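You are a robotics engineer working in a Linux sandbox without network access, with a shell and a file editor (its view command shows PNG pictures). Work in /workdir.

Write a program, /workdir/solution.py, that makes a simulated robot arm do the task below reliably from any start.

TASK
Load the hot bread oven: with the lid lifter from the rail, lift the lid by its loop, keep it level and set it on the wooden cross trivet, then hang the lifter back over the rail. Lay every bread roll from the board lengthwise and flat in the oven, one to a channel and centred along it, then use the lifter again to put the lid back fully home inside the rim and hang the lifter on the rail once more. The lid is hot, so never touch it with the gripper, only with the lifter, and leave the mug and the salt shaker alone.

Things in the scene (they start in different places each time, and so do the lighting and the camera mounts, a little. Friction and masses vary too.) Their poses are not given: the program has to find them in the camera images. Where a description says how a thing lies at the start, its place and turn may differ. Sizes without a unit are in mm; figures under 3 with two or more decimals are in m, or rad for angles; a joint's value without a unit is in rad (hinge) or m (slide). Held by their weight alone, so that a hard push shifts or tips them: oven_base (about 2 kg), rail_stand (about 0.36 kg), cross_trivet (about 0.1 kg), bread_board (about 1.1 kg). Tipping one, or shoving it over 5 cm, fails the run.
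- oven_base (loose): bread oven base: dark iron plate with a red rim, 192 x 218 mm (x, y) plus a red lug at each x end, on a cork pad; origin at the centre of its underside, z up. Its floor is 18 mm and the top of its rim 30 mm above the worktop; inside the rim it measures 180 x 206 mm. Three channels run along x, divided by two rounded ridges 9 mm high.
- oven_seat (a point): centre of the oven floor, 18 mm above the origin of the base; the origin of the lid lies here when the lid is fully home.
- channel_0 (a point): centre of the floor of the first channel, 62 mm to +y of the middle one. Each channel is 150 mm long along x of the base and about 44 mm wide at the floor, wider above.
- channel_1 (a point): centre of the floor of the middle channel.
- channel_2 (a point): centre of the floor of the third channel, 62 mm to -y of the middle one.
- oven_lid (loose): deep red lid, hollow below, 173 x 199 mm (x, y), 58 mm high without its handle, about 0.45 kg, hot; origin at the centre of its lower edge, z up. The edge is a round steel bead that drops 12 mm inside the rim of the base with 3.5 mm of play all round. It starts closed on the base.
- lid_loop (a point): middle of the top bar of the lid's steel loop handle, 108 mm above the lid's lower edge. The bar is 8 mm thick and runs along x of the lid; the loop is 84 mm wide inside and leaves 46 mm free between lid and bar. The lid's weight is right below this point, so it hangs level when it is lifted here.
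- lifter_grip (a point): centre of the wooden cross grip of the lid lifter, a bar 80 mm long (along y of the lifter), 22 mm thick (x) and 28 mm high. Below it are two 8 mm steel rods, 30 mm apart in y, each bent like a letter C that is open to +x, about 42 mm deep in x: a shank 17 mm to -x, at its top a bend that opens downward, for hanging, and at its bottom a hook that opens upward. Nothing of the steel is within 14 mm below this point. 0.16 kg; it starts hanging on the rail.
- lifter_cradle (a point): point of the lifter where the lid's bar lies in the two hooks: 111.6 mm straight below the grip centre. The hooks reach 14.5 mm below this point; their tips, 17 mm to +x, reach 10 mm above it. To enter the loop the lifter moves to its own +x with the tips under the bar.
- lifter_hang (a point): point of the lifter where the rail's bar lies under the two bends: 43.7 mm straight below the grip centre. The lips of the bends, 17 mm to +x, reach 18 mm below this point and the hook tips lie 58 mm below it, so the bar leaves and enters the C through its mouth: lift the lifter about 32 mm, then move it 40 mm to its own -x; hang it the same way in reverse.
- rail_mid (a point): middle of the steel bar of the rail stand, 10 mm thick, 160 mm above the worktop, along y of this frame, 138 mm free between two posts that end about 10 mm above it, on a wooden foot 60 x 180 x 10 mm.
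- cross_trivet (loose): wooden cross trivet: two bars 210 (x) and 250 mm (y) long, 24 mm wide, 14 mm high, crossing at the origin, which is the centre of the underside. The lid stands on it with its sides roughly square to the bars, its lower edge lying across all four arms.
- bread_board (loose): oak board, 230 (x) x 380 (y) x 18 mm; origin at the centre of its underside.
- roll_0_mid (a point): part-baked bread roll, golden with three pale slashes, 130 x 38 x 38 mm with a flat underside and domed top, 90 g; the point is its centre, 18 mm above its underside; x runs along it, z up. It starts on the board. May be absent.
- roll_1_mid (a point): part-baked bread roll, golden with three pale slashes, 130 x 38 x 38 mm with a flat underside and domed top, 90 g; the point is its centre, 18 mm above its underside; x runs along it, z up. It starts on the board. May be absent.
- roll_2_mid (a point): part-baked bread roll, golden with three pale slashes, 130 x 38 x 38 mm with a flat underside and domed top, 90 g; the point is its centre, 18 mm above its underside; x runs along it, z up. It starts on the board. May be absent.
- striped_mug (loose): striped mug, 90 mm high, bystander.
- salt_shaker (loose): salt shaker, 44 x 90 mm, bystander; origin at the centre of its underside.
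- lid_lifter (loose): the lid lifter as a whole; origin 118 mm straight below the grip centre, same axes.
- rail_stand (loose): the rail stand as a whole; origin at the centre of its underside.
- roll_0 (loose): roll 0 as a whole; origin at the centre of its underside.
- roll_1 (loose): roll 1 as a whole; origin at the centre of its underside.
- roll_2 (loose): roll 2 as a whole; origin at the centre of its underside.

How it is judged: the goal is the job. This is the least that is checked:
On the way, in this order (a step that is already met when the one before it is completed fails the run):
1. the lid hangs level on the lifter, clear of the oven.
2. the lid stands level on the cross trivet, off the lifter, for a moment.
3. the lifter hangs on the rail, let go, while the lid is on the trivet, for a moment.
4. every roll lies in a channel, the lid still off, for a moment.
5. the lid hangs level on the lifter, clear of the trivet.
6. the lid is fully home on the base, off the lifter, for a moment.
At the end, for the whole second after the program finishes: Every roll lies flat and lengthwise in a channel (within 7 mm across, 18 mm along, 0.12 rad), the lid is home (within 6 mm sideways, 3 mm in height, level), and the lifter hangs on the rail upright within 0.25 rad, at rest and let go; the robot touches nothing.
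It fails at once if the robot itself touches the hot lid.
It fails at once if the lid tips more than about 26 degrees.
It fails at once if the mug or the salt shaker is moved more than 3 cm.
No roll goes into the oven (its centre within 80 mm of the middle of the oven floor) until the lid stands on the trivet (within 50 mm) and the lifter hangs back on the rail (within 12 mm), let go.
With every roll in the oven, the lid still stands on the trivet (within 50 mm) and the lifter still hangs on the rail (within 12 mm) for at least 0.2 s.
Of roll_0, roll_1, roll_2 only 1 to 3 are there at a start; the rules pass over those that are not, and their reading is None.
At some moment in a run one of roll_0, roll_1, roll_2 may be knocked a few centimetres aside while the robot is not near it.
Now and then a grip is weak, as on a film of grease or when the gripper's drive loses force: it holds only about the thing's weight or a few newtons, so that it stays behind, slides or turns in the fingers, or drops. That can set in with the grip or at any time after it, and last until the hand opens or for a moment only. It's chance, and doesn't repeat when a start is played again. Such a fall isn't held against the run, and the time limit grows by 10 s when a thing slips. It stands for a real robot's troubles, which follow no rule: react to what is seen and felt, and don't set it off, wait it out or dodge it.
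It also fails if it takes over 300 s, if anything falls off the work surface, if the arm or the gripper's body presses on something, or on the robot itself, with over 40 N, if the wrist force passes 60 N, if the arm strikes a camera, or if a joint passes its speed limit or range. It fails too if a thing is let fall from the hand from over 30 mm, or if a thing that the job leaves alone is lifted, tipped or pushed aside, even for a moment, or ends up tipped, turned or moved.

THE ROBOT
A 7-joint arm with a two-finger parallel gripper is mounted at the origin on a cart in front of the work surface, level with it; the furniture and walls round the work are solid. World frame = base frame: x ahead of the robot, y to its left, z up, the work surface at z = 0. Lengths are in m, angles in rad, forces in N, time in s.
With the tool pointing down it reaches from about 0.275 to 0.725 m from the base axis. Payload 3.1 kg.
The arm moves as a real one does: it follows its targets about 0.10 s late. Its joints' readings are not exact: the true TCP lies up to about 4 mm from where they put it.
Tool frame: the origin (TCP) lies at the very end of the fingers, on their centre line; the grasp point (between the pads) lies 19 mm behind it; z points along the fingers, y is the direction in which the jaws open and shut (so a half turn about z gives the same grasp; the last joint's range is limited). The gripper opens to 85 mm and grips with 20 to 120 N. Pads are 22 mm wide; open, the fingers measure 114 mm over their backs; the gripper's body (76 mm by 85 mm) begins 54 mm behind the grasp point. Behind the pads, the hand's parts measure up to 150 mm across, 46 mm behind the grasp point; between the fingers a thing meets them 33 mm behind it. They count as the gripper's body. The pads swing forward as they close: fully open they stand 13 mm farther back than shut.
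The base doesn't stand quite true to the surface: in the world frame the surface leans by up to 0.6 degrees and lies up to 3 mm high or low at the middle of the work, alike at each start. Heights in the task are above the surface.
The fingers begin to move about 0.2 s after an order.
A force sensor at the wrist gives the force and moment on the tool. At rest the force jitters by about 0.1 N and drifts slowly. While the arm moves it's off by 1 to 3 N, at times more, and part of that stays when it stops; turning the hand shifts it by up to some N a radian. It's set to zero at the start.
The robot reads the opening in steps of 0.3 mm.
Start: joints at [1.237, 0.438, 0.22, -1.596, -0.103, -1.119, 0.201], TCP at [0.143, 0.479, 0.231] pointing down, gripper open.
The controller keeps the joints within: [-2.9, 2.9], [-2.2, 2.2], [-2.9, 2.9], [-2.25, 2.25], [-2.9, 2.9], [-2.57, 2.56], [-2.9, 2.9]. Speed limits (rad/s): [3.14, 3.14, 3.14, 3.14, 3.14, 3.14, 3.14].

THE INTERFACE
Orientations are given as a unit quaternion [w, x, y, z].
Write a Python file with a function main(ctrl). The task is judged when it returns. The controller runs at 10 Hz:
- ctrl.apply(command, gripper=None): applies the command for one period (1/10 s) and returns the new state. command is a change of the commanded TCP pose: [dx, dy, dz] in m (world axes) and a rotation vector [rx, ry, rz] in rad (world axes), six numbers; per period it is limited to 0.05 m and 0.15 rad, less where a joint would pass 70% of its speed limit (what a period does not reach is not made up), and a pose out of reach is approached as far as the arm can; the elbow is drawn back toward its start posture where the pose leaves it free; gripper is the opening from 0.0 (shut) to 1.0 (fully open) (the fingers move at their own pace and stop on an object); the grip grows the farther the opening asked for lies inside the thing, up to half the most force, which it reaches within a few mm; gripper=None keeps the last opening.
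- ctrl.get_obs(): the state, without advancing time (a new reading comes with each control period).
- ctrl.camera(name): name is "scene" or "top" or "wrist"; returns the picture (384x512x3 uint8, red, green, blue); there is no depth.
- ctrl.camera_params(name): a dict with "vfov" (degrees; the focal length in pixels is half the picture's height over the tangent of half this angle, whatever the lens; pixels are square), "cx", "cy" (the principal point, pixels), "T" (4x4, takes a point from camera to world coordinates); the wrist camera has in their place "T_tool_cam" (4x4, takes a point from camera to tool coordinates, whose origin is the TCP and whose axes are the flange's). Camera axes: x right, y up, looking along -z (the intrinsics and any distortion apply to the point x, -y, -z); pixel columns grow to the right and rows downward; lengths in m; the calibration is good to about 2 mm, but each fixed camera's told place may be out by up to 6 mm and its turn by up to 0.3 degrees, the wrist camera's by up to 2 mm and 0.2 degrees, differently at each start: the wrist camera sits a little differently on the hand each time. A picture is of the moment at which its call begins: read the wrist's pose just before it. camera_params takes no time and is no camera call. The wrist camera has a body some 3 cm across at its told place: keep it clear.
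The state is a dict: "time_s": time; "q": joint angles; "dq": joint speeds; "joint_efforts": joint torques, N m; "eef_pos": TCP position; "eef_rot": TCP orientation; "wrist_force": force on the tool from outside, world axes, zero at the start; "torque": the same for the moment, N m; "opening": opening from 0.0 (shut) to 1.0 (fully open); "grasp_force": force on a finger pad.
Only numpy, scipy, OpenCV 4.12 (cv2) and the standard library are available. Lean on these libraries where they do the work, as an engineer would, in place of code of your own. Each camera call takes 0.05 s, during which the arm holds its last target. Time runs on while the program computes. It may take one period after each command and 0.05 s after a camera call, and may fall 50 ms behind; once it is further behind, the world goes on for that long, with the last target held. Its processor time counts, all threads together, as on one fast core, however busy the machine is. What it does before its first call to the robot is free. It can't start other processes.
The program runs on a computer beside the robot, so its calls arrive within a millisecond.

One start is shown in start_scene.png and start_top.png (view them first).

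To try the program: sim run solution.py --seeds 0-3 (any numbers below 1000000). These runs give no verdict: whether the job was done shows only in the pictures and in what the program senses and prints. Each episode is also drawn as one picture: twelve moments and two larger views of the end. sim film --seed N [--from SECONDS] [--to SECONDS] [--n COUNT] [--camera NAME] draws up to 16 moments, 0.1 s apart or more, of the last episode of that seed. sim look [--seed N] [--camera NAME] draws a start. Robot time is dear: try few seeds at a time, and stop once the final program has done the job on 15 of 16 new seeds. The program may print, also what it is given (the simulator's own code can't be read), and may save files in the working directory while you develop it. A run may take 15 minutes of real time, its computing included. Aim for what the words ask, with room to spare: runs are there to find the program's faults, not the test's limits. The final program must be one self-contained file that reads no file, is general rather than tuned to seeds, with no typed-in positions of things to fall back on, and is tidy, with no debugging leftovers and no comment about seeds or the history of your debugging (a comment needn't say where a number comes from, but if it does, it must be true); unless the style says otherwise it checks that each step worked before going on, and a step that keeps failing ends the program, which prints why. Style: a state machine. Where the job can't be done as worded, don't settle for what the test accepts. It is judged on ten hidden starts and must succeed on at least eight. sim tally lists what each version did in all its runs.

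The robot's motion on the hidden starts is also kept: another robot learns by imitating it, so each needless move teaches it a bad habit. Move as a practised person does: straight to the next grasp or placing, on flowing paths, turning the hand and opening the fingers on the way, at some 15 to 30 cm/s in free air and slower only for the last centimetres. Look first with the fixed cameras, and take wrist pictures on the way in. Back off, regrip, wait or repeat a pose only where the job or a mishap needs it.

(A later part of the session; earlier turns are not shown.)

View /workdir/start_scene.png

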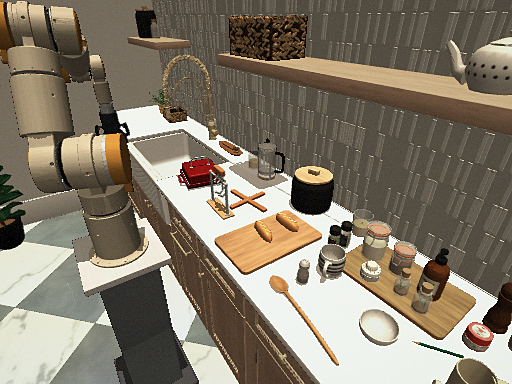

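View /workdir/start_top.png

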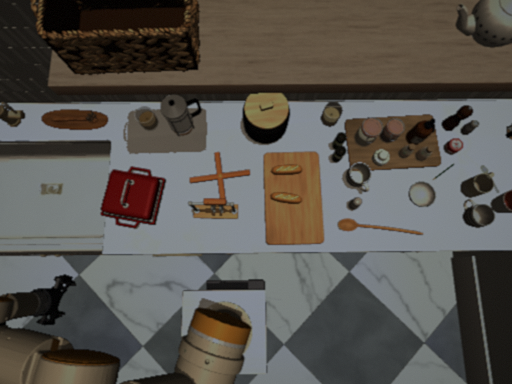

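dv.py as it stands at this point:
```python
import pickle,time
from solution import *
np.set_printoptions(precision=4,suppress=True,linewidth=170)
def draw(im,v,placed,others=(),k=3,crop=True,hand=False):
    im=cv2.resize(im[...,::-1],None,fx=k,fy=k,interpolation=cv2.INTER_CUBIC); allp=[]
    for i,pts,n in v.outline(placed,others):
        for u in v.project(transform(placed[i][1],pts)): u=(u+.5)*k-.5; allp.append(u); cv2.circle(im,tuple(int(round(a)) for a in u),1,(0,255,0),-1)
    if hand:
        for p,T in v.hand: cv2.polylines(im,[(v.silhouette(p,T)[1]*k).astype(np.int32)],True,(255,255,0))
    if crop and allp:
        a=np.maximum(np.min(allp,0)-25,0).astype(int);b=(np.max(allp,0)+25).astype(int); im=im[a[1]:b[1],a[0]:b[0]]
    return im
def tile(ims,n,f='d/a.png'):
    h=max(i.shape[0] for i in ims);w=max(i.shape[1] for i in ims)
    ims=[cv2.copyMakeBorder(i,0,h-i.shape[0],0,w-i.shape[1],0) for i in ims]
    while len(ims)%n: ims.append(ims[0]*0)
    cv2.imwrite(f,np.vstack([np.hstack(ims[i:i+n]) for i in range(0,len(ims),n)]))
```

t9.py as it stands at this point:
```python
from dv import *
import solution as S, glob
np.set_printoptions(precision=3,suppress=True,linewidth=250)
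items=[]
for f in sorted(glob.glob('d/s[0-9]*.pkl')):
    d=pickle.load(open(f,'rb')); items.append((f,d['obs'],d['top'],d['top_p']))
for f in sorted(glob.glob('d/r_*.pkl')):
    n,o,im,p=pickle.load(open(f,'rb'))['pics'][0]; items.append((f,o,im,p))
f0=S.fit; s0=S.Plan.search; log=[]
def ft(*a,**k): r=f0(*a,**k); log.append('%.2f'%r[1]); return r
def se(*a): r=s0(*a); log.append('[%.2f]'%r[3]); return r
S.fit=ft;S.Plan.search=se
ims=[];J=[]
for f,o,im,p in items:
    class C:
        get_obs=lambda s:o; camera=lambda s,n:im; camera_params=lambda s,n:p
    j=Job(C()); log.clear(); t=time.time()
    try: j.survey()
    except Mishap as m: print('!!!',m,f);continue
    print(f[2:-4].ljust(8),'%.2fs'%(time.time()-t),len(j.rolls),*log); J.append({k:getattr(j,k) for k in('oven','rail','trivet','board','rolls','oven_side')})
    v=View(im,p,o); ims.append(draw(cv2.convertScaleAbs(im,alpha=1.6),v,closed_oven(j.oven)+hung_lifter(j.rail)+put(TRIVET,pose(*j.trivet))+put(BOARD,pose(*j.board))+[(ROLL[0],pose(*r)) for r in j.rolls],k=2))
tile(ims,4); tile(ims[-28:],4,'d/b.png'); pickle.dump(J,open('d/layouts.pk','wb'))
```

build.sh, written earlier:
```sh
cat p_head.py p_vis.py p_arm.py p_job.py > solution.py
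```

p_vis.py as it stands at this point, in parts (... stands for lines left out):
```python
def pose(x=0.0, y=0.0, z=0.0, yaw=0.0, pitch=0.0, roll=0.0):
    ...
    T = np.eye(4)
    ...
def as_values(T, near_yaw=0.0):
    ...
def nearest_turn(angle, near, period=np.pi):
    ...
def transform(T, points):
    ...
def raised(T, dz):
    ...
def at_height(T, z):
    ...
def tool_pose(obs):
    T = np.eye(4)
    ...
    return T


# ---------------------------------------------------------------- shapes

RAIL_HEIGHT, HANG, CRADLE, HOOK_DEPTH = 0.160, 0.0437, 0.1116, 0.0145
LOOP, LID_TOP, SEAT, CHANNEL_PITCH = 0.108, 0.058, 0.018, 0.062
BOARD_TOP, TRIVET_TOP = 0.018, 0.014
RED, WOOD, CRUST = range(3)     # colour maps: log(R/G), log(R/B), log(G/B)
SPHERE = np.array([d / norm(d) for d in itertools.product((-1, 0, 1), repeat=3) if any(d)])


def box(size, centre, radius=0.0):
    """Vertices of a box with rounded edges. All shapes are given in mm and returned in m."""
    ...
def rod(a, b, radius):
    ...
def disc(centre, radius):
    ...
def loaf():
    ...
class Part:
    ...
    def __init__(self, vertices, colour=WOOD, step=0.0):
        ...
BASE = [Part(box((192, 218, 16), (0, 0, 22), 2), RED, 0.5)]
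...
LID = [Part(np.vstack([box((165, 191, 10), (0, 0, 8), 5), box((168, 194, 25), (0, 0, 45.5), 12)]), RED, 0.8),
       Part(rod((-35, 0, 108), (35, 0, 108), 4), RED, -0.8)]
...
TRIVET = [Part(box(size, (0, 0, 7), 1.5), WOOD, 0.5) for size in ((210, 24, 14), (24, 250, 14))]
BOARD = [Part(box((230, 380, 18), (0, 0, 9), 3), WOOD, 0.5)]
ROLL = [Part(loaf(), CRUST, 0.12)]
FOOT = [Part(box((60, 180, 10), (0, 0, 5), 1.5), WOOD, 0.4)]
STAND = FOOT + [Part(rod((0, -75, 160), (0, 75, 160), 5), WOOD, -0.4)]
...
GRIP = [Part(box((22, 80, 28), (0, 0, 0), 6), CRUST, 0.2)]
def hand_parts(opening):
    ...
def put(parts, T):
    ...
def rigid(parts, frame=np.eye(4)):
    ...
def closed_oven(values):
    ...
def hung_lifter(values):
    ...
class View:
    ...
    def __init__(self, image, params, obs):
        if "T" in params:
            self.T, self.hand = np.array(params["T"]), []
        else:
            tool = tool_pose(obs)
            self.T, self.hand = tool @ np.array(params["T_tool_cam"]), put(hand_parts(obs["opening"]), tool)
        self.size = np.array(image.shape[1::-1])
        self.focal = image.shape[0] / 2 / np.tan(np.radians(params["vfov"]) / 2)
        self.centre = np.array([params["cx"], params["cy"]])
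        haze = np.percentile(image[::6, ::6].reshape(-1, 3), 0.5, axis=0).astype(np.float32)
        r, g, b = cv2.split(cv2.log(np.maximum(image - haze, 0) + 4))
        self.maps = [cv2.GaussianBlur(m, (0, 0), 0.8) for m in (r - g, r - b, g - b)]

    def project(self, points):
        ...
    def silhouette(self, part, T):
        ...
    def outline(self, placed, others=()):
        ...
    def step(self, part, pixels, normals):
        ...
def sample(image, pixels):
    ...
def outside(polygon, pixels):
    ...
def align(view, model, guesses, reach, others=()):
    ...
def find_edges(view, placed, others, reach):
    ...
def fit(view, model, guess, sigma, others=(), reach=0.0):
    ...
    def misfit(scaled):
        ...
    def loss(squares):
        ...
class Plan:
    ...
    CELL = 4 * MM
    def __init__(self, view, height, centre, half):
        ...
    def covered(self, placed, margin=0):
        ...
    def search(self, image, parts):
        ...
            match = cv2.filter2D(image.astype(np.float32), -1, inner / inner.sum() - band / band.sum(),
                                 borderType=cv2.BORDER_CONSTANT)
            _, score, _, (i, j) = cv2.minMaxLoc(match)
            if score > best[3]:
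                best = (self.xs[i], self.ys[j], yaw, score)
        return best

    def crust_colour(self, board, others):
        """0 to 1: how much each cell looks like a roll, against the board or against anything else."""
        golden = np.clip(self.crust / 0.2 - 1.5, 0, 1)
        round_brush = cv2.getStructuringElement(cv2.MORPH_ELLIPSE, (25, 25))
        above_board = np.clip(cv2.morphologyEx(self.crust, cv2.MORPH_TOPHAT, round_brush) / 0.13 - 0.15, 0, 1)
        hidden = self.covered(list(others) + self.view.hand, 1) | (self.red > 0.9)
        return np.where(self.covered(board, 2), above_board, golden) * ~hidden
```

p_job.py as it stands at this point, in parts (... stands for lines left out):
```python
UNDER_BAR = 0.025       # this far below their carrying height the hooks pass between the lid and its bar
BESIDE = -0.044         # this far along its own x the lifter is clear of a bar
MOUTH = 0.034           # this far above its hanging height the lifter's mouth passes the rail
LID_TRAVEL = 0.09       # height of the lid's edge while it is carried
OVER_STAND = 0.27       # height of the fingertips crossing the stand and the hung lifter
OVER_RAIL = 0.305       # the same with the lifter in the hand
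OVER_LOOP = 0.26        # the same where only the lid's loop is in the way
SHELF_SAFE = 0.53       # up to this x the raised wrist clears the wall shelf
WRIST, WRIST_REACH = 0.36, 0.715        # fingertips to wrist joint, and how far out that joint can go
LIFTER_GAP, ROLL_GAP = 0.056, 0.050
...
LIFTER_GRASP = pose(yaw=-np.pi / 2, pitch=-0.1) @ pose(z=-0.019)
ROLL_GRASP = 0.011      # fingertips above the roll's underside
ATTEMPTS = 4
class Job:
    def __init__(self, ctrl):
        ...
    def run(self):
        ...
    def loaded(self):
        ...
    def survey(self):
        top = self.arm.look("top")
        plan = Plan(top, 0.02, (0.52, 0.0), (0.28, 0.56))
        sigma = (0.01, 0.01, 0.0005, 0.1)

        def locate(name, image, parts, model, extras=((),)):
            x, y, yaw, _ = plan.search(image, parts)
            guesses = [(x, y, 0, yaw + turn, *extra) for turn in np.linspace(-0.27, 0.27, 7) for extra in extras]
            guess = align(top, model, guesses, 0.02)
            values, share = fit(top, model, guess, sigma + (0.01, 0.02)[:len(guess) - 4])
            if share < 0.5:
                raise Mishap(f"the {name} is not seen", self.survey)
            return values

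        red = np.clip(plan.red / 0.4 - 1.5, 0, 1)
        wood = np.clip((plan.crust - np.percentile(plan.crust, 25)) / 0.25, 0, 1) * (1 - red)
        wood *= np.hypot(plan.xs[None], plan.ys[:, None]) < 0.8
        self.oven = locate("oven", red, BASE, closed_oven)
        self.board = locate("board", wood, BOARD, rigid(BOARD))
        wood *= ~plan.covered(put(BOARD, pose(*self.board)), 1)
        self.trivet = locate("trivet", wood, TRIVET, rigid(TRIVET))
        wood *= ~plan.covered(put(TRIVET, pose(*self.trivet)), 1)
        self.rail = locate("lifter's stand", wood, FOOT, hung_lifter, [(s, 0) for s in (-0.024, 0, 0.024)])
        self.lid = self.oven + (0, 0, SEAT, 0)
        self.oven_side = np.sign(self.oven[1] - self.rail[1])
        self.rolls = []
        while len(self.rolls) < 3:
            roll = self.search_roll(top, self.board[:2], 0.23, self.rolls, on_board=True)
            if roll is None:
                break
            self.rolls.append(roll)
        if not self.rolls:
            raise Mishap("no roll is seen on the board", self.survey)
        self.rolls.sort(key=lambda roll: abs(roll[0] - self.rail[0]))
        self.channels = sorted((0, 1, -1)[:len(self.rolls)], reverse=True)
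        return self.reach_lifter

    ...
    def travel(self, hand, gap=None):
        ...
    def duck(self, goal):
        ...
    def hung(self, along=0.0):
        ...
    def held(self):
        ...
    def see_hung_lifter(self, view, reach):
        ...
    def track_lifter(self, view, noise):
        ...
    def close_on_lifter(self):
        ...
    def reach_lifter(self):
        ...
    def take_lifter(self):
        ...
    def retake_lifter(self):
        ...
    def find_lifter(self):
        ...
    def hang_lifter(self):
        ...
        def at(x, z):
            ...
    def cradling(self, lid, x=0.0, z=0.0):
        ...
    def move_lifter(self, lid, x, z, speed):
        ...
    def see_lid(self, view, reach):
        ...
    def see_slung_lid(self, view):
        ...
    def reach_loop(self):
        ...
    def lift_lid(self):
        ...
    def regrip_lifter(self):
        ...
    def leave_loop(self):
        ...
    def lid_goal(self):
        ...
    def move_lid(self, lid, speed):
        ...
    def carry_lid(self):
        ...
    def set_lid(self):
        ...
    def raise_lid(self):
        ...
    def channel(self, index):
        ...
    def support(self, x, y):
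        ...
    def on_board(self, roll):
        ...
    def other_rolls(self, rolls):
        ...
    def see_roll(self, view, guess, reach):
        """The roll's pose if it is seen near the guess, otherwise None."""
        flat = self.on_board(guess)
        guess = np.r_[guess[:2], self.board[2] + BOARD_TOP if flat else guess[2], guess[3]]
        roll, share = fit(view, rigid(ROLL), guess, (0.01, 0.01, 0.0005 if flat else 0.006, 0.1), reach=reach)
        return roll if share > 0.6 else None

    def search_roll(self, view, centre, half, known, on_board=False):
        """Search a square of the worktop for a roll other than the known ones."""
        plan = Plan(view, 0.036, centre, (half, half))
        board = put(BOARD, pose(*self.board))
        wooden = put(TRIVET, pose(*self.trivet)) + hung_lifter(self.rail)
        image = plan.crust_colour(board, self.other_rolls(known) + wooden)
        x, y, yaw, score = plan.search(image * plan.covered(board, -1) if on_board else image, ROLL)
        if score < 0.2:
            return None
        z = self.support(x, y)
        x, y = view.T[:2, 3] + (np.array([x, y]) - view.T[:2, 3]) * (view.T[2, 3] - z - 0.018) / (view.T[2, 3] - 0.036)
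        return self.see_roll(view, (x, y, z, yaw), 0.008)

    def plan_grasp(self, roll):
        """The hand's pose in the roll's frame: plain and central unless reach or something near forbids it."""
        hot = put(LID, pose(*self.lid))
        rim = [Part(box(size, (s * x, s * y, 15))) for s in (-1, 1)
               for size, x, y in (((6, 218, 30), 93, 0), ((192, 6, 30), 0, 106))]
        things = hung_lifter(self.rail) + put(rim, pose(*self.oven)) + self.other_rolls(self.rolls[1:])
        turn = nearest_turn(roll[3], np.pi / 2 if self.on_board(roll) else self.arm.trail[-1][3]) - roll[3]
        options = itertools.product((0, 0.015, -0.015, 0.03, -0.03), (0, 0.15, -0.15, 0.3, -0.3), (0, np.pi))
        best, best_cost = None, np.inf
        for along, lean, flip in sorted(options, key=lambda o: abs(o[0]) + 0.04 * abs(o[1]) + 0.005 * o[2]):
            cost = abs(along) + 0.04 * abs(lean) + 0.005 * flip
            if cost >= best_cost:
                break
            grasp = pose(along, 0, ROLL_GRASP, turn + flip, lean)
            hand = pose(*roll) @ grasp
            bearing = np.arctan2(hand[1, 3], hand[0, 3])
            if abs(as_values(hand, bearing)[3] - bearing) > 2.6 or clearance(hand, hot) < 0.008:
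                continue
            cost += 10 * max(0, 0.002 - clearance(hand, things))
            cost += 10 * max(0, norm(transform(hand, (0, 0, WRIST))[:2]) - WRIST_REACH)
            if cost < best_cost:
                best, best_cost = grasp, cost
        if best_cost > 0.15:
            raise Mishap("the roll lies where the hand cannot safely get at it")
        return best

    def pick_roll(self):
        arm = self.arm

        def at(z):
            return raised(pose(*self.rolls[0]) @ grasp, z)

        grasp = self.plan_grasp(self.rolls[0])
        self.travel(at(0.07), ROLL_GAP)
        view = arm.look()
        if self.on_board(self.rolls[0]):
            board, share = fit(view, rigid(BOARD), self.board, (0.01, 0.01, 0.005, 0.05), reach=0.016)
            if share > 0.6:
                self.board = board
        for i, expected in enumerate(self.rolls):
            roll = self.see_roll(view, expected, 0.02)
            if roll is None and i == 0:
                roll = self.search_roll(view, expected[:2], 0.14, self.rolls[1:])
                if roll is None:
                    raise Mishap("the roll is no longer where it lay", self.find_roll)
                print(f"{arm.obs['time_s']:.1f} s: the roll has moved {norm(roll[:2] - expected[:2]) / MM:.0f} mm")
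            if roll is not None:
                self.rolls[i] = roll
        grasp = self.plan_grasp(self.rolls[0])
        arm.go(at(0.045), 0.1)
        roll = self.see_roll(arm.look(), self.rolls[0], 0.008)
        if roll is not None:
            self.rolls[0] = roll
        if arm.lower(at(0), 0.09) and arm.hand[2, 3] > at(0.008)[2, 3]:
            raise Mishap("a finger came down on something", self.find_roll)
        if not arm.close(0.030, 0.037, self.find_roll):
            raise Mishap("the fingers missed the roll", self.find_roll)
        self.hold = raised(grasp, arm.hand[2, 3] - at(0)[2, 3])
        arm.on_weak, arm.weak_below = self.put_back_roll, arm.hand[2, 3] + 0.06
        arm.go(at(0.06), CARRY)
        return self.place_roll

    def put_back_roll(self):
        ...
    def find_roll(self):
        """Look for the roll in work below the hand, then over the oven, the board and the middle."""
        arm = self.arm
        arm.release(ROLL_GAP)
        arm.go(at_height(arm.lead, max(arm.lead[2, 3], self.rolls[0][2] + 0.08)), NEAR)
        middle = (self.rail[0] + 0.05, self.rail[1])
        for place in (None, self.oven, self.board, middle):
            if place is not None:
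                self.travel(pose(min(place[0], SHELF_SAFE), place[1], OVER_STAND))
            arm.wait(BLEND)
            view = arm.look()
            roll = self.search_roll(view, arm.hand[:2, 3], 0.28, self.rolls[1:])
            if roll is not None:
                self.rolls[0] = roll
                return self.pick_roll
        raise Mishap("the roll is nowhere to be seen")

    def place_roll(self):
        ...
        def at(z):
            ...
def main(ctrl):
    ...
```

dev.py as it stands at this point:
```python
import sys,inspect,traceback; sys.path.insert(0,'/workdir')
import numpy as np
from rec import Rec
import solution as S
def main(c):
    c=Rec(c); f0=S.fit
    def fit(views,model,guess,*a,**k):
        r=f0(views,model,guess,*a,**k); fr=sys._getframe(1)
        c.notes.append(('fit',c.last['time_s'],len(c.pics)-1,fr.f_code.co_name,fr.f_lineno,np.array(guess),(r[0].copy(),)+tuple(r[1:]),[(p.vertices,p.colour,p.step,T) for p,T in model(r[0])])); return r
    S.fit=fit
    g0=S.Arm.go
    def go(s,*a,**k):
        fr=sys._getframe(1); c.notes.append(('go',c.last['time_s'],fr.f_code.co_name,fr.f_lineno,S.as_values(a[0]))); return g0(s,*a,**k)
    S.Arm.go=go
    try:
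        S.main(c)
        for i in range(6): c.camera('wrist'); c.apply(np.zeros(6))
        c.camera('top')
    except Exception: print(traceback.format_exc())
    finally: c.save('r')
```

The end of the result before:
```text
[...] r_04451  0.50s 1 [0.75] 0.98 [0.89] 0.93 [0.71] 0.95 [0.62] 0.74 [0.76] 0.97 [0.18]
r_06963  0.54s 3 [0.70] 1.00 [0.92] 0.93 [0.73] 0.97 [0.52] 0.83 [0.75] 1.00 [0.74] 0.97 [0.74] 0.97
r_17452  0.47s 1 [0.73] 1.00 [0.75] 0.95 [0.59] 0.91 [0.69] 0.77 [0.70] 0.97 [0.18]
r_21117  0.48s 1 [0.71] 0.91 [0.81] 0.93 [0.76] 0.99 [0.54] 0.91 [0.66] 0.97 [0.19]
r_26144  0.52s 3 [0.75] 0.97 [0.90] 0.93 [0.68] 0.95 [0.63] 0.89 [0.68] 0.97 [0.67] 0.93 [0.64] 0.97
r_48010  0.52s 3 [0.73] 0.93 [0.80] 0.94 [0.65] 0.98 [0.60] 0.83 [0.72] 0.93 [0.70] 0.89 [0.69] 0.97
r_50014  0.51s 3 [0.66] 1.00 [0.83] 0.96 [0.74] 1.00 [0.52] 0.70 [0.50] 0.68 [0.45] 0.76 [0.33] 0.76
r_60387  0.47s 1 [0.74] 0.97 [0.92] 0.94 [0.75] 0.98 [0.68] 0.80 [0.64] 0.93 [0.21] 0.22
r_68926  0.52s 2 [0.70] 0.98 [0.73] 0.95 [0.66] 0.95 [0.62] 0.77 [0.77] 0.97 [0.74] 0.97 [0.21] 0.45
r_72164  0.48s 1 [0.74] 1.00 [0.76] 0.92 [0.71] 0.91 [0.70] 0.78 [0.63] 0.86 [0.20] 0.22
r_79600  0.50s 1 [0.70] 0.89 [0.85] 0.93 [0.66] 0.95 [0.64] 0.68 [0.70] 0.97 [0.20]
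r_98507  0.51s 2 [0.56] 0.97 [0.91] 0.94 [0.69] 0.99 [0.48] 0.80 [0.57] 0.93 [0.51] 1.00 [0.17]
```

```bash
cd /workdir; cat > t11.py <<'E'
from dv import *
ims=[]
for k,c in (('s25382',(.52,-.28)),('s43128',(.52,.3)),('s96170',(.52,-.28)),('s70988',(.52,.3)),('s6',(.52,-.3)),('s64960',(.52,-.28))):
    d=pickle.load(open(f'd/{k}.pkl','rb')); 
    v=View(d['top'],d['top_p'],0); p=Plan(v,.036,c,(.24,.16))
    print(k,np.percentile(d['top'][::6,::6].reshape(-1,3),.5,axis=0),np.percentile(d['top'][170:240,100:330].reshape(-1,3),.5,axis=0))
    im=cv2.remap(d['top'],p.pixels.astype(np.float32),None,cv2.INTER_LINEAR)
    L=np.log(im[...,1]+4.)
    g=lambda m,s:np.repeat(np.clip((m-np.median(m[25:55,30:90]))*s+128,0,255)[...,None],3,2).astype(np.uint8)
    ims.append(cv2.resize(np.hstack([cv2.convertScaleAbs(im[...,::-1],alpha=1.7),g(p.crust,700),g(p.red,700),g(L,300)]),None,fx=4,fy=4))
tile(ims,1)
E
python3 t11.py
```

View /workdir/d/a.png

```text
s25382 [4. 2. 1.] [38. 19. 20.]
s43128 [2. 1. 0.] [39.495  3.     3.   ]
s96170 [6. 3. 1.] [40. 27. 25.]
s70988 [6. 3. 1.] [35. 18. 16.]
s6 [3. 1. 1.] [29. 11. 11.]
s64960 [2. 1. 0.] [33.495 15.    14.   ]
```

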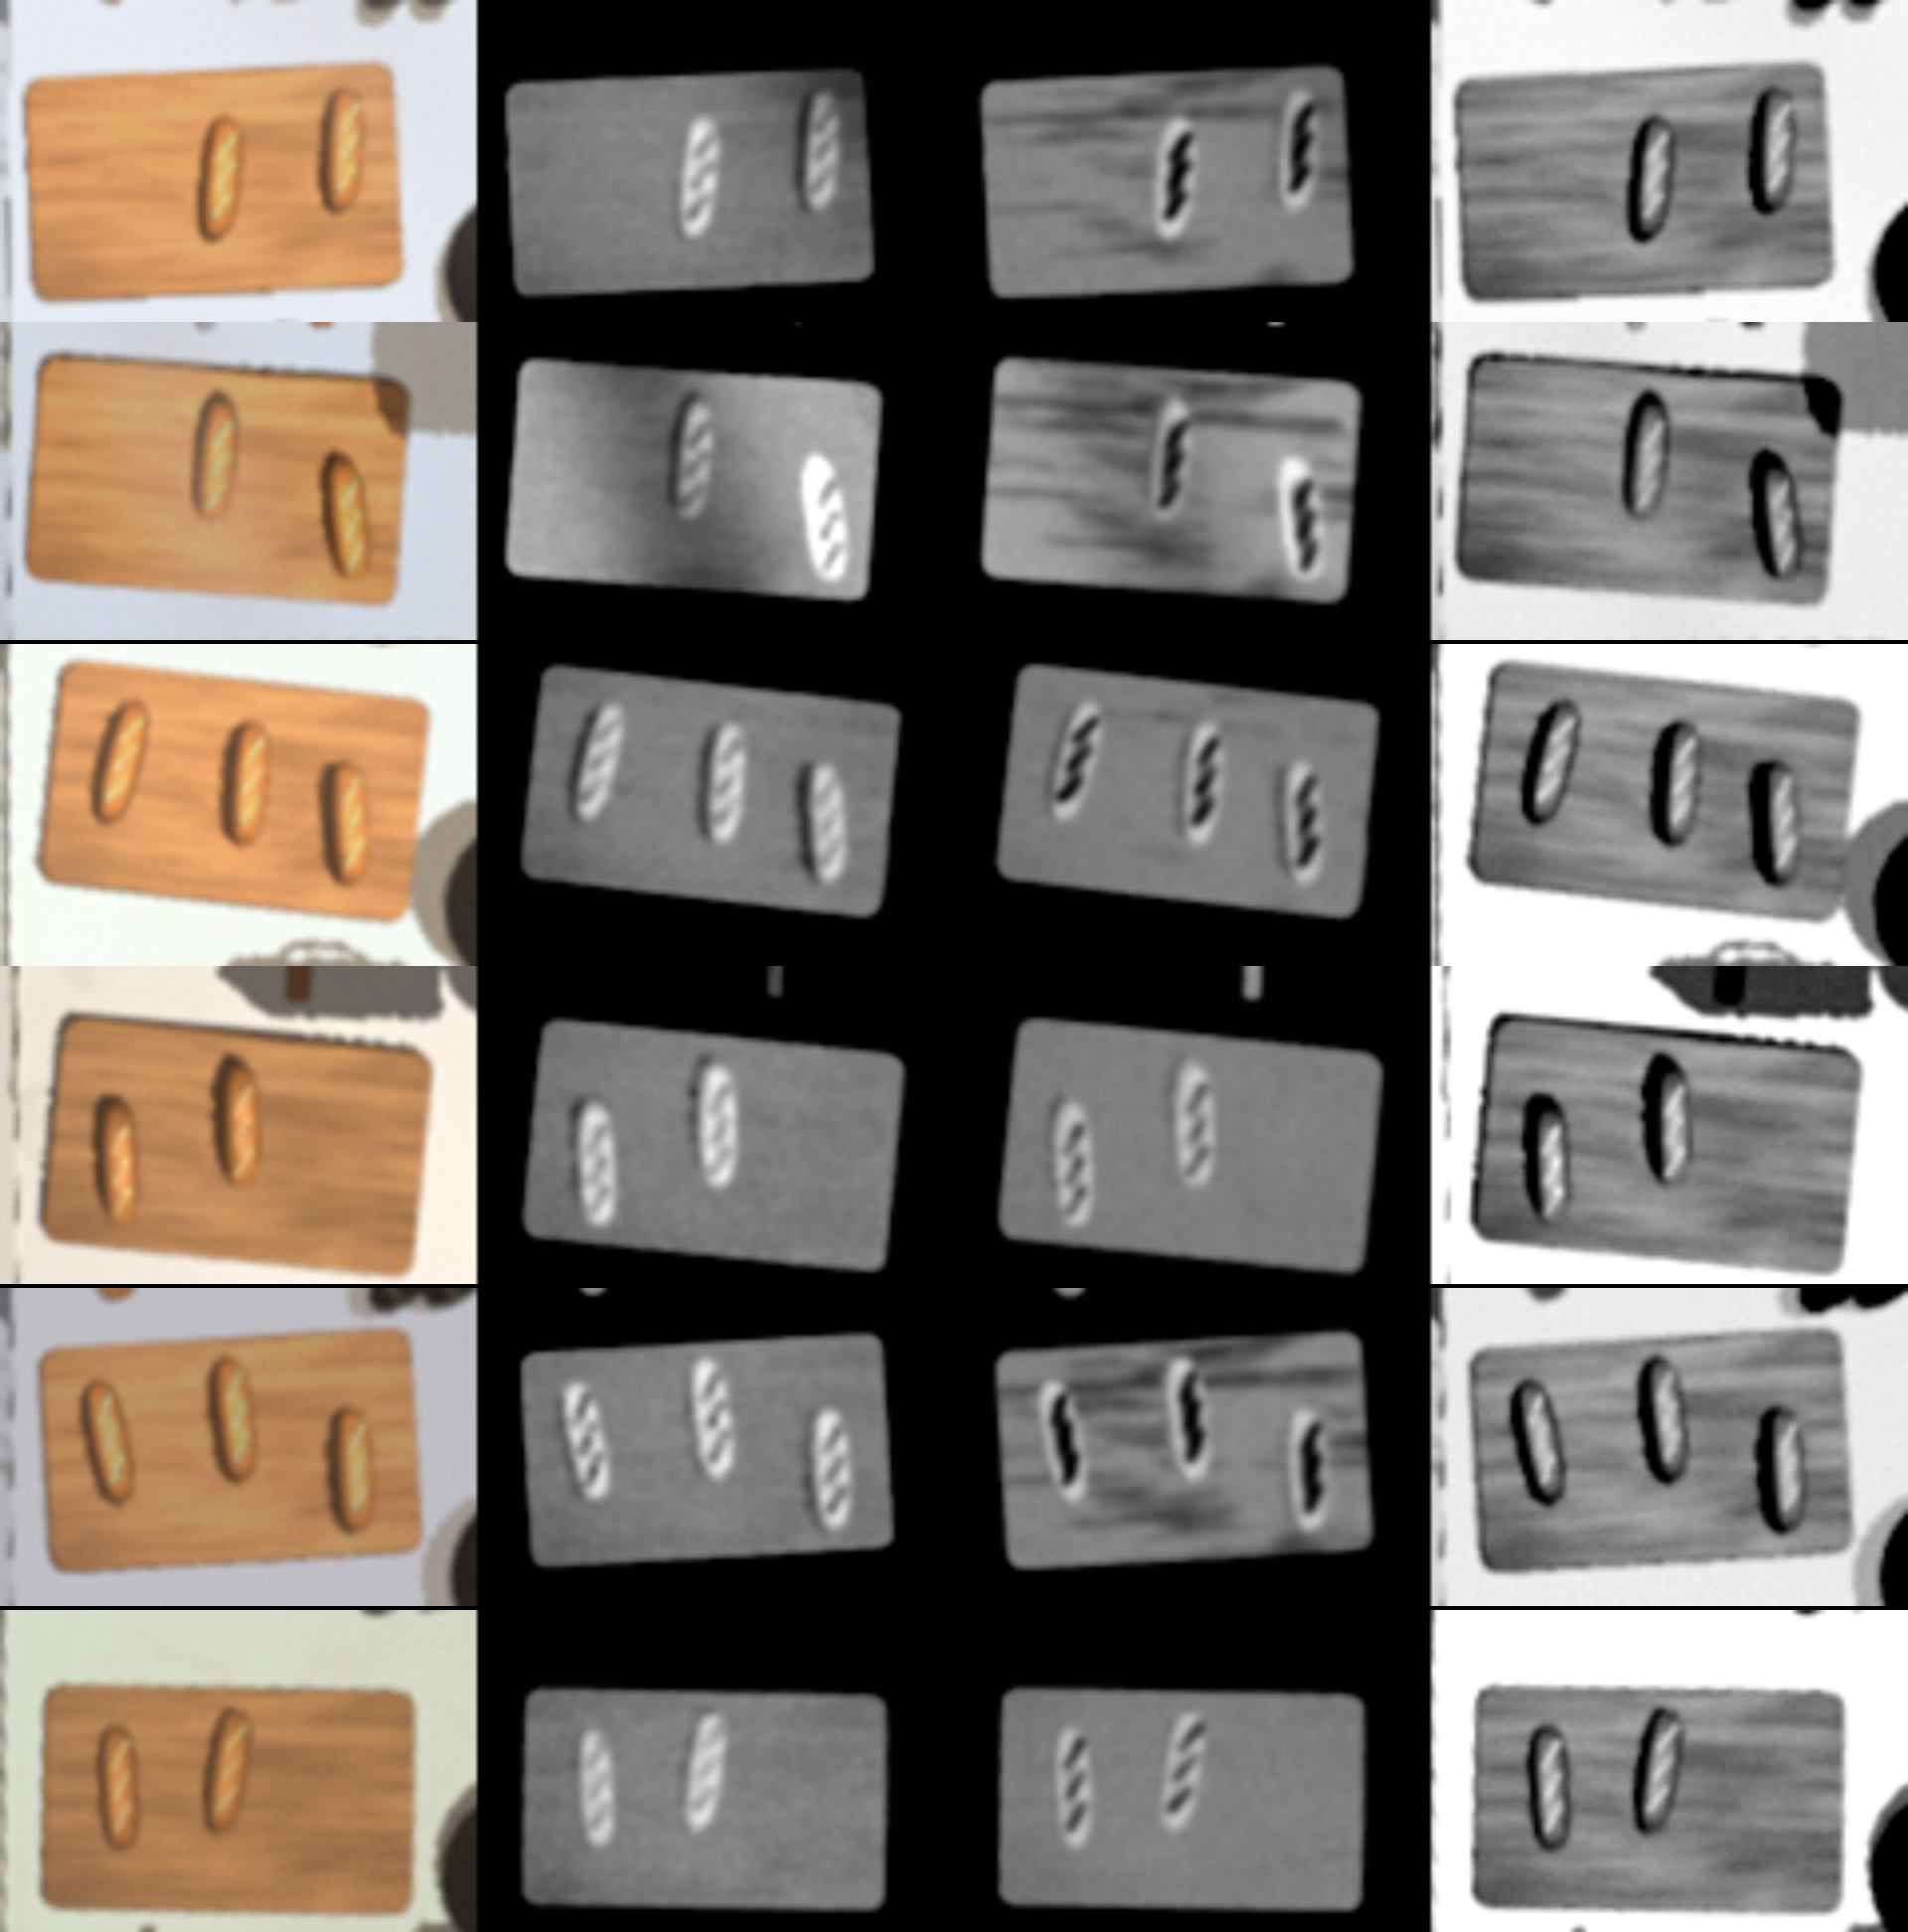

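```bash
cd /workdir; python3 - <<'E'
s=open('p_vis.py').read()
s=s.replace('''        haze = np.percentile(image[::6, ::6].reshape(-1, 3), 0.5, axis=0).astype(np.float32)
        r, g, b = cv2.split(cv2.log(np.maximum(image - haze, 0) + 4))
''','''        r, g, b = cv2.split(cv2.log(image.astype(np.float32) + 4))
''')
a=s.index('    def crust_colour')
s=s[:a]+'''    def crust_colour(self, board, others):
        """How much each cell looks like a roll: on the board, where glare matters, and off it."""
        clear = ~self.covered(list(others) + self.view.hand, 1) & (self.red < 0.9)
        on = (self.covered(board, -2) & clear).astype(np.float32)
        local = cv2.GaussianBlur(self.crust * on, (0, 0), 10) / (cv2.GaussianBlur(on, (0, 0), 10) + 1e-6)
        return (np.clip((self.crust - local) / 0.15, -0.4, 0.8) * on,
                np.clip(self.crust / 0.2 - 1.5, 0, 1) * (clear & ~self.covered(board, 2)))
'''
open('p_vis.py','w').write(s)
s=open('p_job.py').read()
a=s.index('    def search_roll');b=s.index('    def plan_grasp')
s=s[:a]+'''    def search_roll(self, view, centre, half, known, anywhere=True):
        """Search a square of the worktop for a roll other than the known ones: its rough pose, or None."""
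        level = BOARD_TOP + ROLL_MIDDLE
        plan = Plan(view, level, centre, (half, half))
        wooden = put(TRIVET, pose(*self.trivet)) + hung_lifter(self.rail)
        on_board, off_board = plan.crust_colour(put(BOARD, pose(*self.board)), self.other_rolls(known) + wooden)
        x, y, yaw, score = plan.search(on_board + anywhere * off_board, ROLL)
        if score < 0.18:
            return None
        z, eye = self.support(x, y), view.T[:3, 3]
        x, y, _ = eye + (np.array([x, y, level]) - eye) * (eye[2] - z - ROLL_MIDDLE) / (eye[2] - level)
        return np.array([x, y, z, yaw])

'''+s[b:]
s=s.replace('self.rolls, on_board=True)','self.rolls, anywhere=False)')
s=s.replace('''        """The roll's pose if it is seen near the guess, otherwise None."""
''','''        """The roll's pose if it is seen near the guess, otherwise None."""
        if guess is None:
            return None
''')
s=s.replace("roll = self.search_roll(view, expected[:2], 0.14, self.rolls[1:])","roll = self.see_roll(view, self.search_roll(view, expected[:2], 0.14, self.rolls[1:]), 0.008)")
s=s.replace("roll = self.search_roll(view, arm.hand[:2, 3], 0.28, self.rolls[1:])","roll = self.see_roll(view, self.search_roll(view, arm.hand[:2, 3], 0.28, self.rolls[1:]), 0.008)")
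s=s.replace("""            if roll is None:
                break
            self.rolls.append(roll)""","""            if roll is None:
                break
            self.rolls.append(fit(top, rigid(ROLL), roll, sigma)[0])""")
open('p_job.py','w').write(s)
s=open('p_vis.py').read().replace("BOARD_TOP, TRIVET_TOP = 0.018, 0.014","BOARD_TOP, TRIVET_TOP, ROLL_MIDDLE = 0.018, 0.014, 0.018")
open('p_vis.py','w').write(s)
E
sh build.sh; python3 t9.py | cut -c1-18,66-
```

View /workdir/d/b.png

```text
s0       0.43s 1 [[0.58] 0.97 [0.06]
s1       0.46s 3 [[0.68] 0.97 [0.67] 1.00 [0.67] 1.00
s11672   0.42s 1 [[0.69] 0.97 [0.06]
s12582   0.46s 3 [[0.47] 0.93 [0.45] 0.93 [0.45] 0.93
s12606   0.47s 3 [[0.69] 0.93 [0.67] 0.90 [0.67] 0.93
s17650   0.47s 2 [[0.63] 0.97 [0.62] 0.96 [0.06]
s18488   0.48s 2 [[0.62] 0.96 [0.60] 0.97 [0.04]
s1852    0.52s 2 [[0.71] 0.97 [0.70] 1.00 [0.08]
s2       0.47s 1 [[0.67] 1.00 [0.04]
s21799   0.46s 3 [[0.68] 0.97 [0.67] 1.00 [0.67] 0.93
s25382   0.45s 2 [[0.42] 0.86 [0.41] 0.55 [0.08]
s25493   0.46s 2 [[0.74] 0.97 [0.71] 0.93 [0.06]
s29279   0.46s 2 [[0.57] 0.97 [0.53] 0.97 [0.04]
s3       0.47s 2 [[0.71] 0.97 [0.69] 0.97 [0.07]
s4       0.43s 1 [[0.59] 0.86 [0.05]
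s41993   0.47s 3 [[0.54] 0.96 [0.43] 0.82 [0.41] 0.66
s43128   0.55s 2 [[0.59] 0.86 [0.30] 0.48 [0.10]
s5       0.57s 3 [[0.63] 0.97 [0.62] 0.93 [0.61] 0.97
s5300    0.54s 3 [[0.61] 0.97 [0.60] 1.00 [0.59] 0.97
s54053   0.49s 2 [[0.69] 0.97 [0.68] 1.00 [0.03]
s58019   0.45s 1 [[0.67] 0.89 [0.06]
s6       0.47s 3 [[0.44] 0.79 [0.43] 0.76 [0.39] 0.79
s60290   0.61s 2 [[0.68] 0.97 [0.65] 0.97 [0.06]
s63051   0.46s 1 [[0.54] 1.00 [0.05]
s64960   0.55s 2 [[0.42] 0.79 [0.38] 0.86 [0.05]
s67728   0.48s 3 [[0.57] 1.00 [0.56] 0.97 [0.55] 0.86
s68936   0.51s 3 [[0.67] 0.93 [0.65] 0.97 [0.62] 0.97
s69497   0.48s 2 [[0.73] 1.00 [0.71] 1.00 [0.05]
s7       0.44s 1 [[0.64] 0.90 [0.05]
s70979   0.45s 1 [[0.71] 0.93 [0.07]
s70988   0.51s 2 [[0.54] 0.97 [0.50] 0.97 [0.04]
s73976   0.52s 3 [[0.72] 0.97 [0.71] 0.97 [0.70] 1.00
s74116   0.51s 3 [[0.69] 0.97 [0.68] 0.93 [0.67] 0.97
s76642   0.50s 2 [[0.60] 0.97 [0.60] 0.97 [0.07]
s82353   0.47s 1 [[0.67] 1.00 [0.04]
s83647   0.46s 1 [[0.58] 0.97 [0.04]
s90646   0.52s 2 [[0.72] 0.97 [0.72] 1.00 [0.03]
s94636   0.52s 3 [[0.71] 0.97 [0.70] 0.93 [0.67] 1.00
s96170   0.50s 3 [[0.46] 0.79 [0.44] 0.83 [0.42] 0.76
s99804   0.49s 3 [[0.65] 0.93 [0.64] 1.00 [0.60] 0.97
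r_04451  0.46s 1 [[0.70] 0.97 [0.04]
r_06963  0.49s 3 [[0.68] 1.00 [0.68] 0.97 [0.67] 0.97
r_17452  0.45s 1 [[0.64] 0.93 [0.05]
r_21117  0.45s 1 [[0.58] 1.00 [0.05]
r_26144  0.49s 3 [[0.63] 0.97 [0.62] 0.93 [0.61] 0.97
r_48010  0.49s 3 [[0.68] 0.90 [0.65] 0.86 [0.63] 0.97
r_50014  0.50s 3 [[0.44] 0.76 [0.43] 0.75 [0.38] 0.79
r_60387  0.46s 1 [[0.59] 0.93 [0.06]
r_68926  0.49s 2 [[0.71] 0.97 [0.69] 0.97 [0.07]
r_72164  0.45s 1 [[0.59] 0.82 [0.06]
r_79600  0.45s 1 [[0.67] 0.97 [0.05]
r_98507  0.49s 2 [[0.51] 0.93 [0.49] 1.00 [0.08]
```

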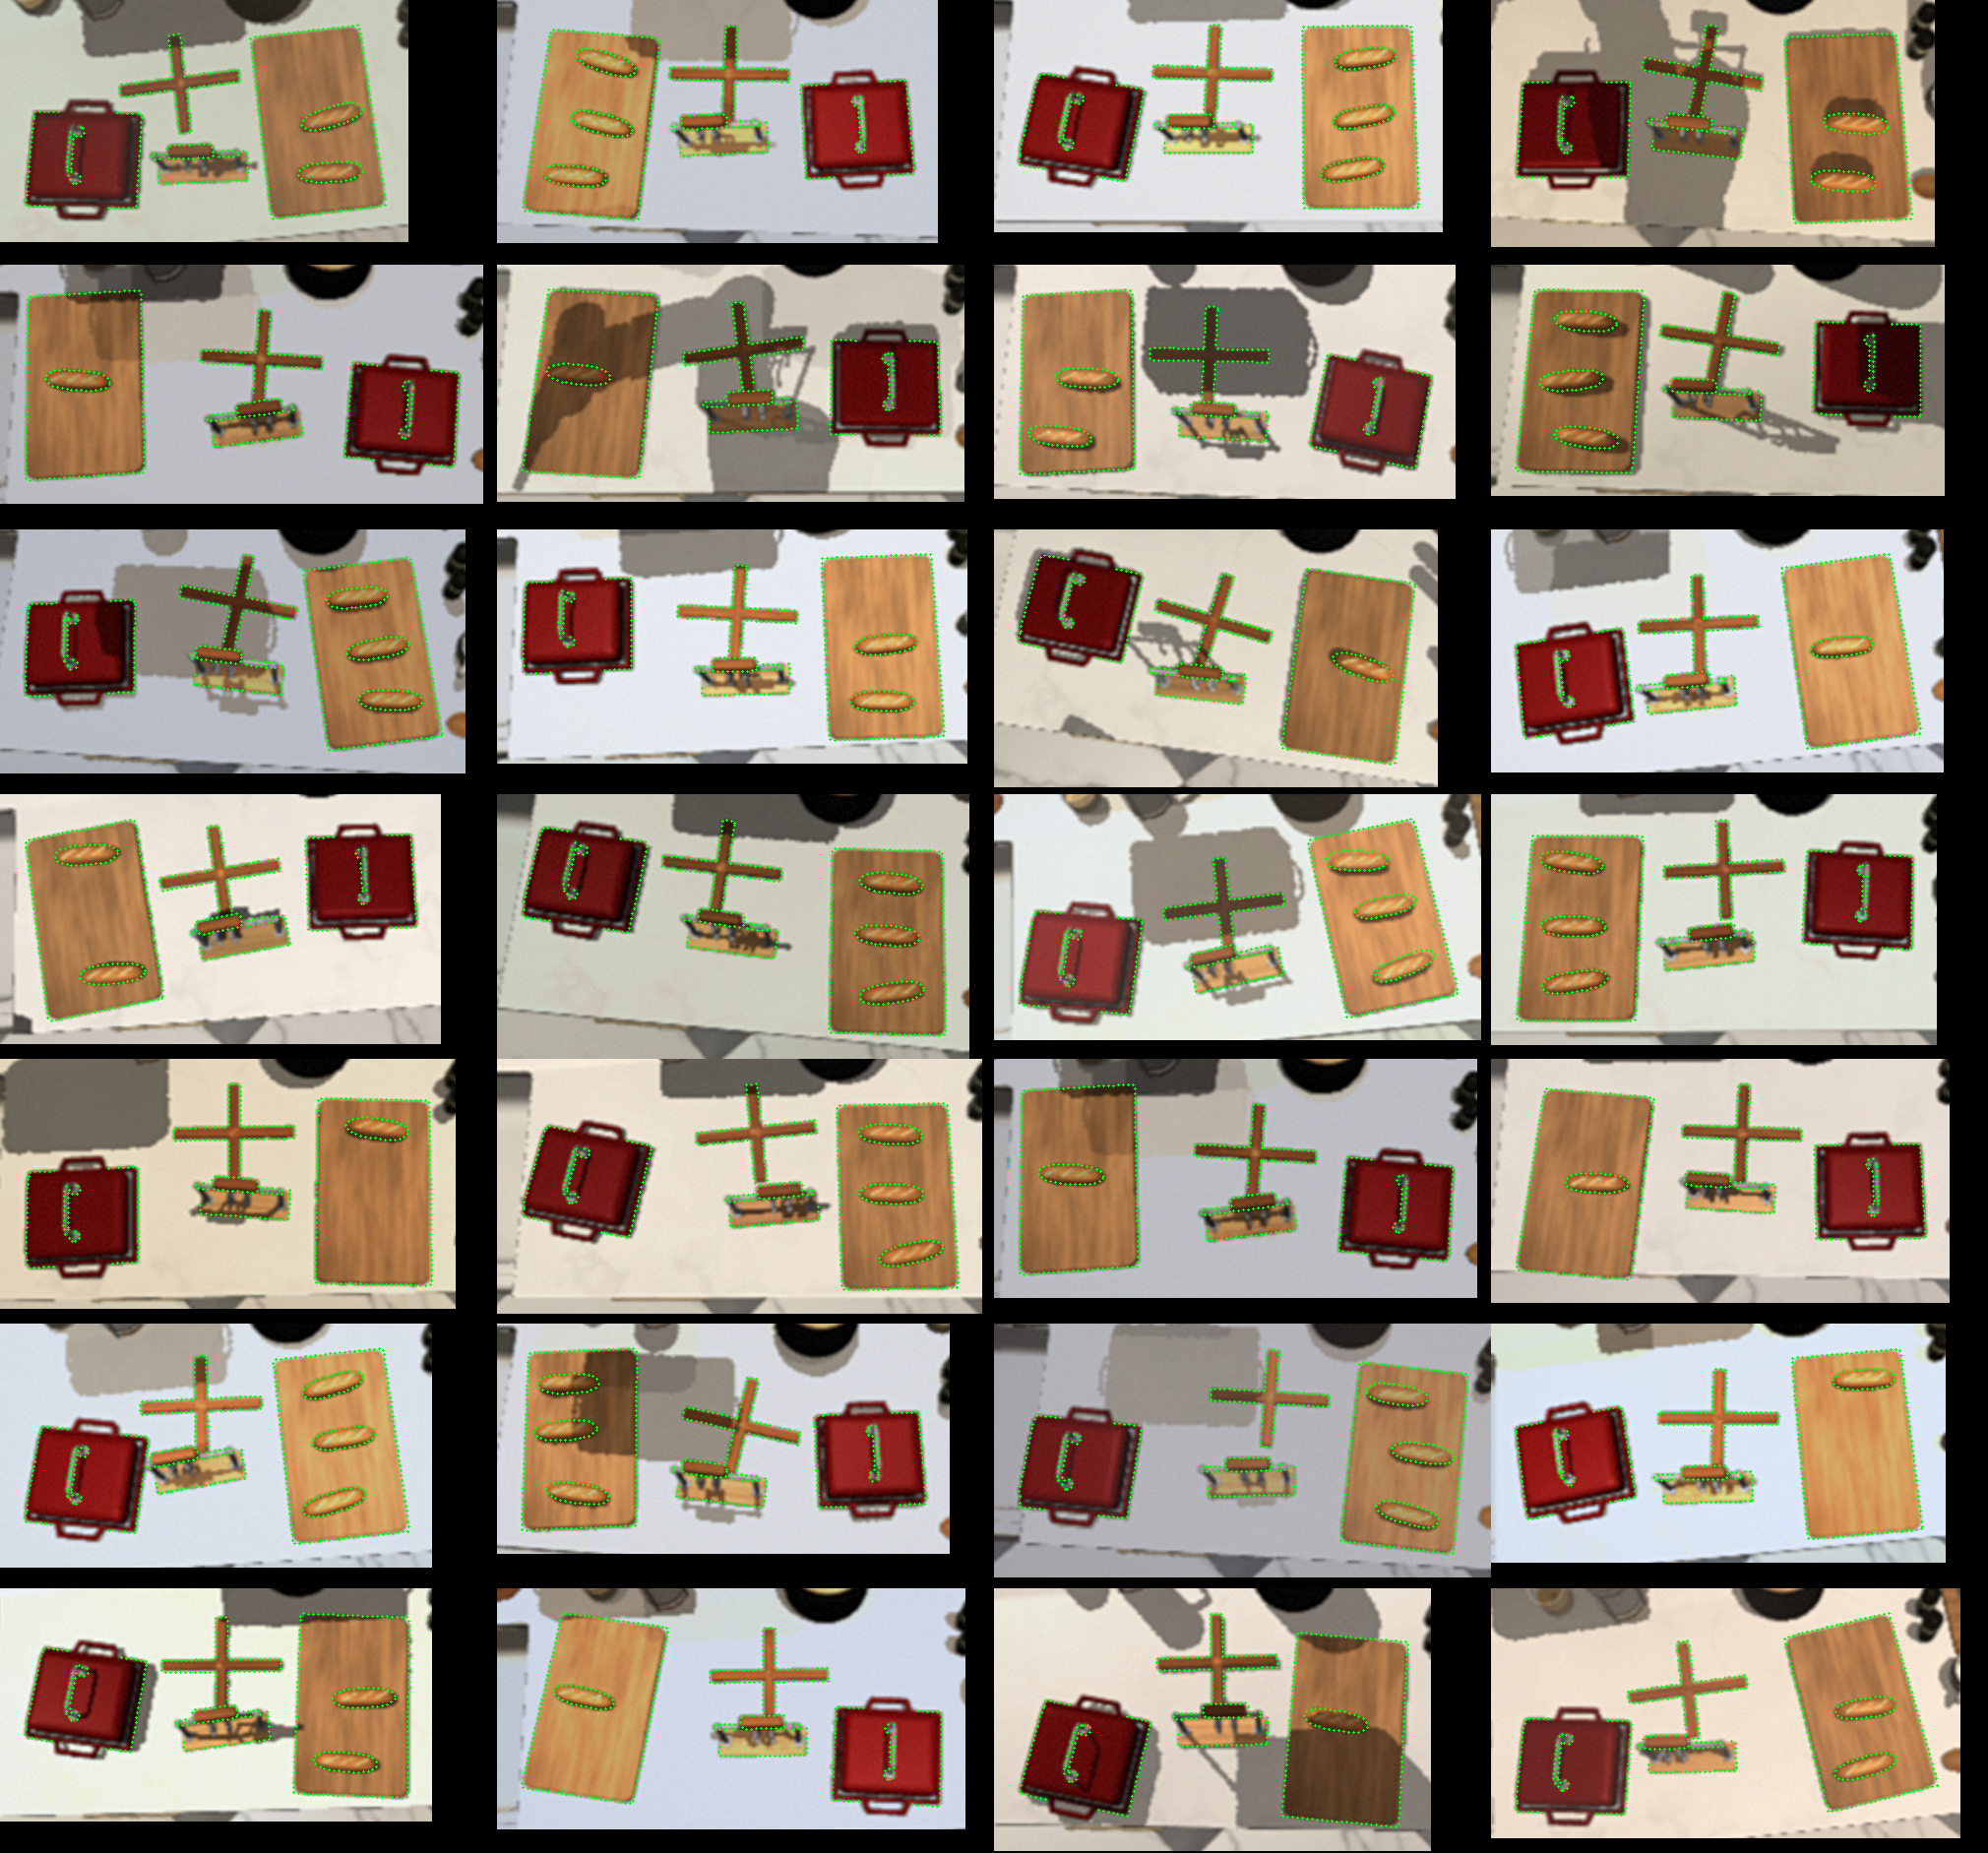

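```bash
cd /workdir; python3 - <<'E'
s=open('p_job.py').read()
a=s.index("        if self.on_board(self.rolls[0]):\n            board, share");b=s.index("        grasp = self.plan_grasp(self.rolls[0])\n        arm.go(at(0.045)")
s=s[:a].replace("        self.travel(at(0.07), ROLL_GAP)\n        view = arm.look()\n","        self.travel(at(0.07), ROLL_GAP)\n        self.see_rolls(arm.look())\n")+s[b:]
s=s.replace('''    def plan_grasp(''','''    def see_rolls(self, view):
        """Refine the rolls' poses, follow the one in work if it has moved, and look for any that was missed."""
        if self.on_board(self.rolls[0]):
            board, share = fit(view, rigid(BOARD), self.board, (0.01, 0.01, 0.005, 0.05), reach=0.016)
            if share > 0.6:
                self.board = board
        expected = self.rolls[0]
        seen = [self.see_roll(view, roll, 0.02) for roll in self.rolls]
        self.rolls = [old if new is None else new for old, new in zip(self.rolls, seen)]
        if seen[0] is None:
            roll = self.see_roll(view, self.search_roll(view, expected[:2], 0.14, self.rolls[1:]), 0.008)
            if roll is None:
                raise Mishap("the roll is no longer where it lay", self.find_roll)
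            print(f"{self.arm.obs['time_s']:.1f} s: the roll has moved {norm(roll[:2] - expected[:2]) / MM:.0f} mm")
            self.rolls[0] = roll
        free = {0, 1, -1} - set(self.channels + self.filled)
        if free and len(self.rolls) == 1:
            missed = self.see_roll(view, self.search_roll(view, self.board[:2], 0.22, self.rolls, False), 0.008)
            if missed is not None:
                self.rolls.append(missed)
                self.channels.append(max(free))

    def plan_grasp(''')
open('p_job.py','w').write(s)
s=open('dev.py').read().replace("for i in range(6): c.camera('wrist'); c.apply(np.zeros(6))\n        c.camera('top')","c.camera('top')")
s=s.replace("    g0=S.Arm.go\n    def go(s,*a,**k):","    g0=S.Arm.leads\n    def go(s,*a,**k):").replace("fr=sys._getframe(1); c.notes.append(('go'","fr=sys._getframe(2); c.notes.append(('go'").replace("S.Arm.go=go","S.Arm.leads=go")
open('dev.py','w').write(s)
E
sh build.sh; sim run dev.py --seeds 12-19 | grep -v drawn
```

```text
seed 12: ran (30.47 s, 0.92 s of it while the program computed)
  peaks (forces smoothed over 0.04 s; joint_speed as a share of its limit): {'wrist_N': 37.46, 'joint_speed': 0.37}
  printed:
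    19.6 s: the roll has moved 64 mm
    21.3 s, pick_roll: a finger came down on something
    23.9 s, pick_roll: a finger came down on something
    26.4 s, pick_roll: a finger came down on something
    29.1 s, pick_roll: a finger came down on something
    Stopped: pick_roll cannot be completed, as a finger came down on something.
    saved r_18239
seed 13: ran (46.61 s, 0.51 s of it while the program computed)
  peaks (forces smoothed over 0.04 s; joint_speed as a share of its limit): {'wrist_N': 10.74, 'joint_speed': 0.41}
  printed:
    Done: the oven is loaded and closed, and the lifter is on the rail.
    saved r_08526
seed 14: ran (55.92 s, 0.62 s of it while the program computed)
  peaks (forces smoothed over 0.04 s; joint_speed as a share of its limit): {'wrist_N': 17.68, 'joint_speed': 0.44}
  printed:
    Done: the oven is loaded and closed, and the lifter is on the rail.
    saved r_67882
seed 15: ran (16.36 s, 0.76 s of it while the program computed)
  peaks (forces smoothed over 0.04 s; joint_speed as a share of its limit): {'wrist_N': 8.72, 'joint_speed': 0.63}
  printed:
    8.0 s: the lifter has slid 5 mm in the fingers
    10.0 s: the lifter has slid 6 mm in the fingers
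    10.0 s, lift_lid: the lifter slides under the lid's weight
    12.3 s, regrip_lifter: the fingers missed the lifter's grip
    15.0 s, find_lifter: the lifter has fallen, and it can only be taken from the rail
    Stopped: find_lifter cannot be completed, as the lifter has fallen, and it can only be taken from the rail.
    saved r_05457
seed 16: ran (21.7 s, 0.5 s of it while the program computed)
  peaks (forces smoothed over 0.04 s; joint_speed as a share of its limit): {'wrist_N': 9.57, 'joint_speed': 0.33}
  printed:
    13.6 s, set_lid: the lid does not sit level in its place
    15.9 s, set_lid: the lid does not sit level in its place
    18.1 s, set_lid: the lid does not sit level in its place
    20.3 s, set_lid: the lid does not sit level in its place
    Stopped: set_lid cannot be completed, as the lid does not sit level in its place.
    saved r_46846
seed 17: stopped at 61.93 s: the force at the wrist passed 60 N (61.93 s, 0.33 s of it while the program computed)
  peaks (forces smoothed over 0.04 s; joint_speed as a share of its limit): {'wrist_N': 60.14, 'joint_speed': 0.65}
  printed:
    60.0 s: the lifter has slid 9 mm in the fingers
seed 18: ran (57.94 s, 0.69 s of it while the program computed)
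  peaks (forces smoothed over 0.04 s; joint_speed as a share of its limit): {'wrist_N': 25.97, 'joint_speed': 0.41}
  printed:
    5.1 s, take_lifter: the grip went weak
    22.3 s: the roll has moved 48 mm
    Done: the oven is loaded and closed, and the lifter is on the rail.
    saved r_17040
seed 19: ran (68.67 s, 0.72 s of it while the program computed)
  peaks (forces smoothed over 0.04 s; joint_speed as a share of its limit): {'wrist_N': 45.12, 'joint_speed': 0.42}
  printed:
    7.9 s: the lifter has slid 8 mm in the fingers
    40.5 s: the roll has moved 45 mm
    54.0 s: the lifter has slid 6 mm in the fingers
    63.1 s: the lifter has slid 6 mm in the fingers
    67.3 s, hang_lifter: the lifter did not stay on the rail
    Stopped: hang_lifter cannot be completed, as the lifter did not stay on the rail.
    saved r_22364
8 run
```

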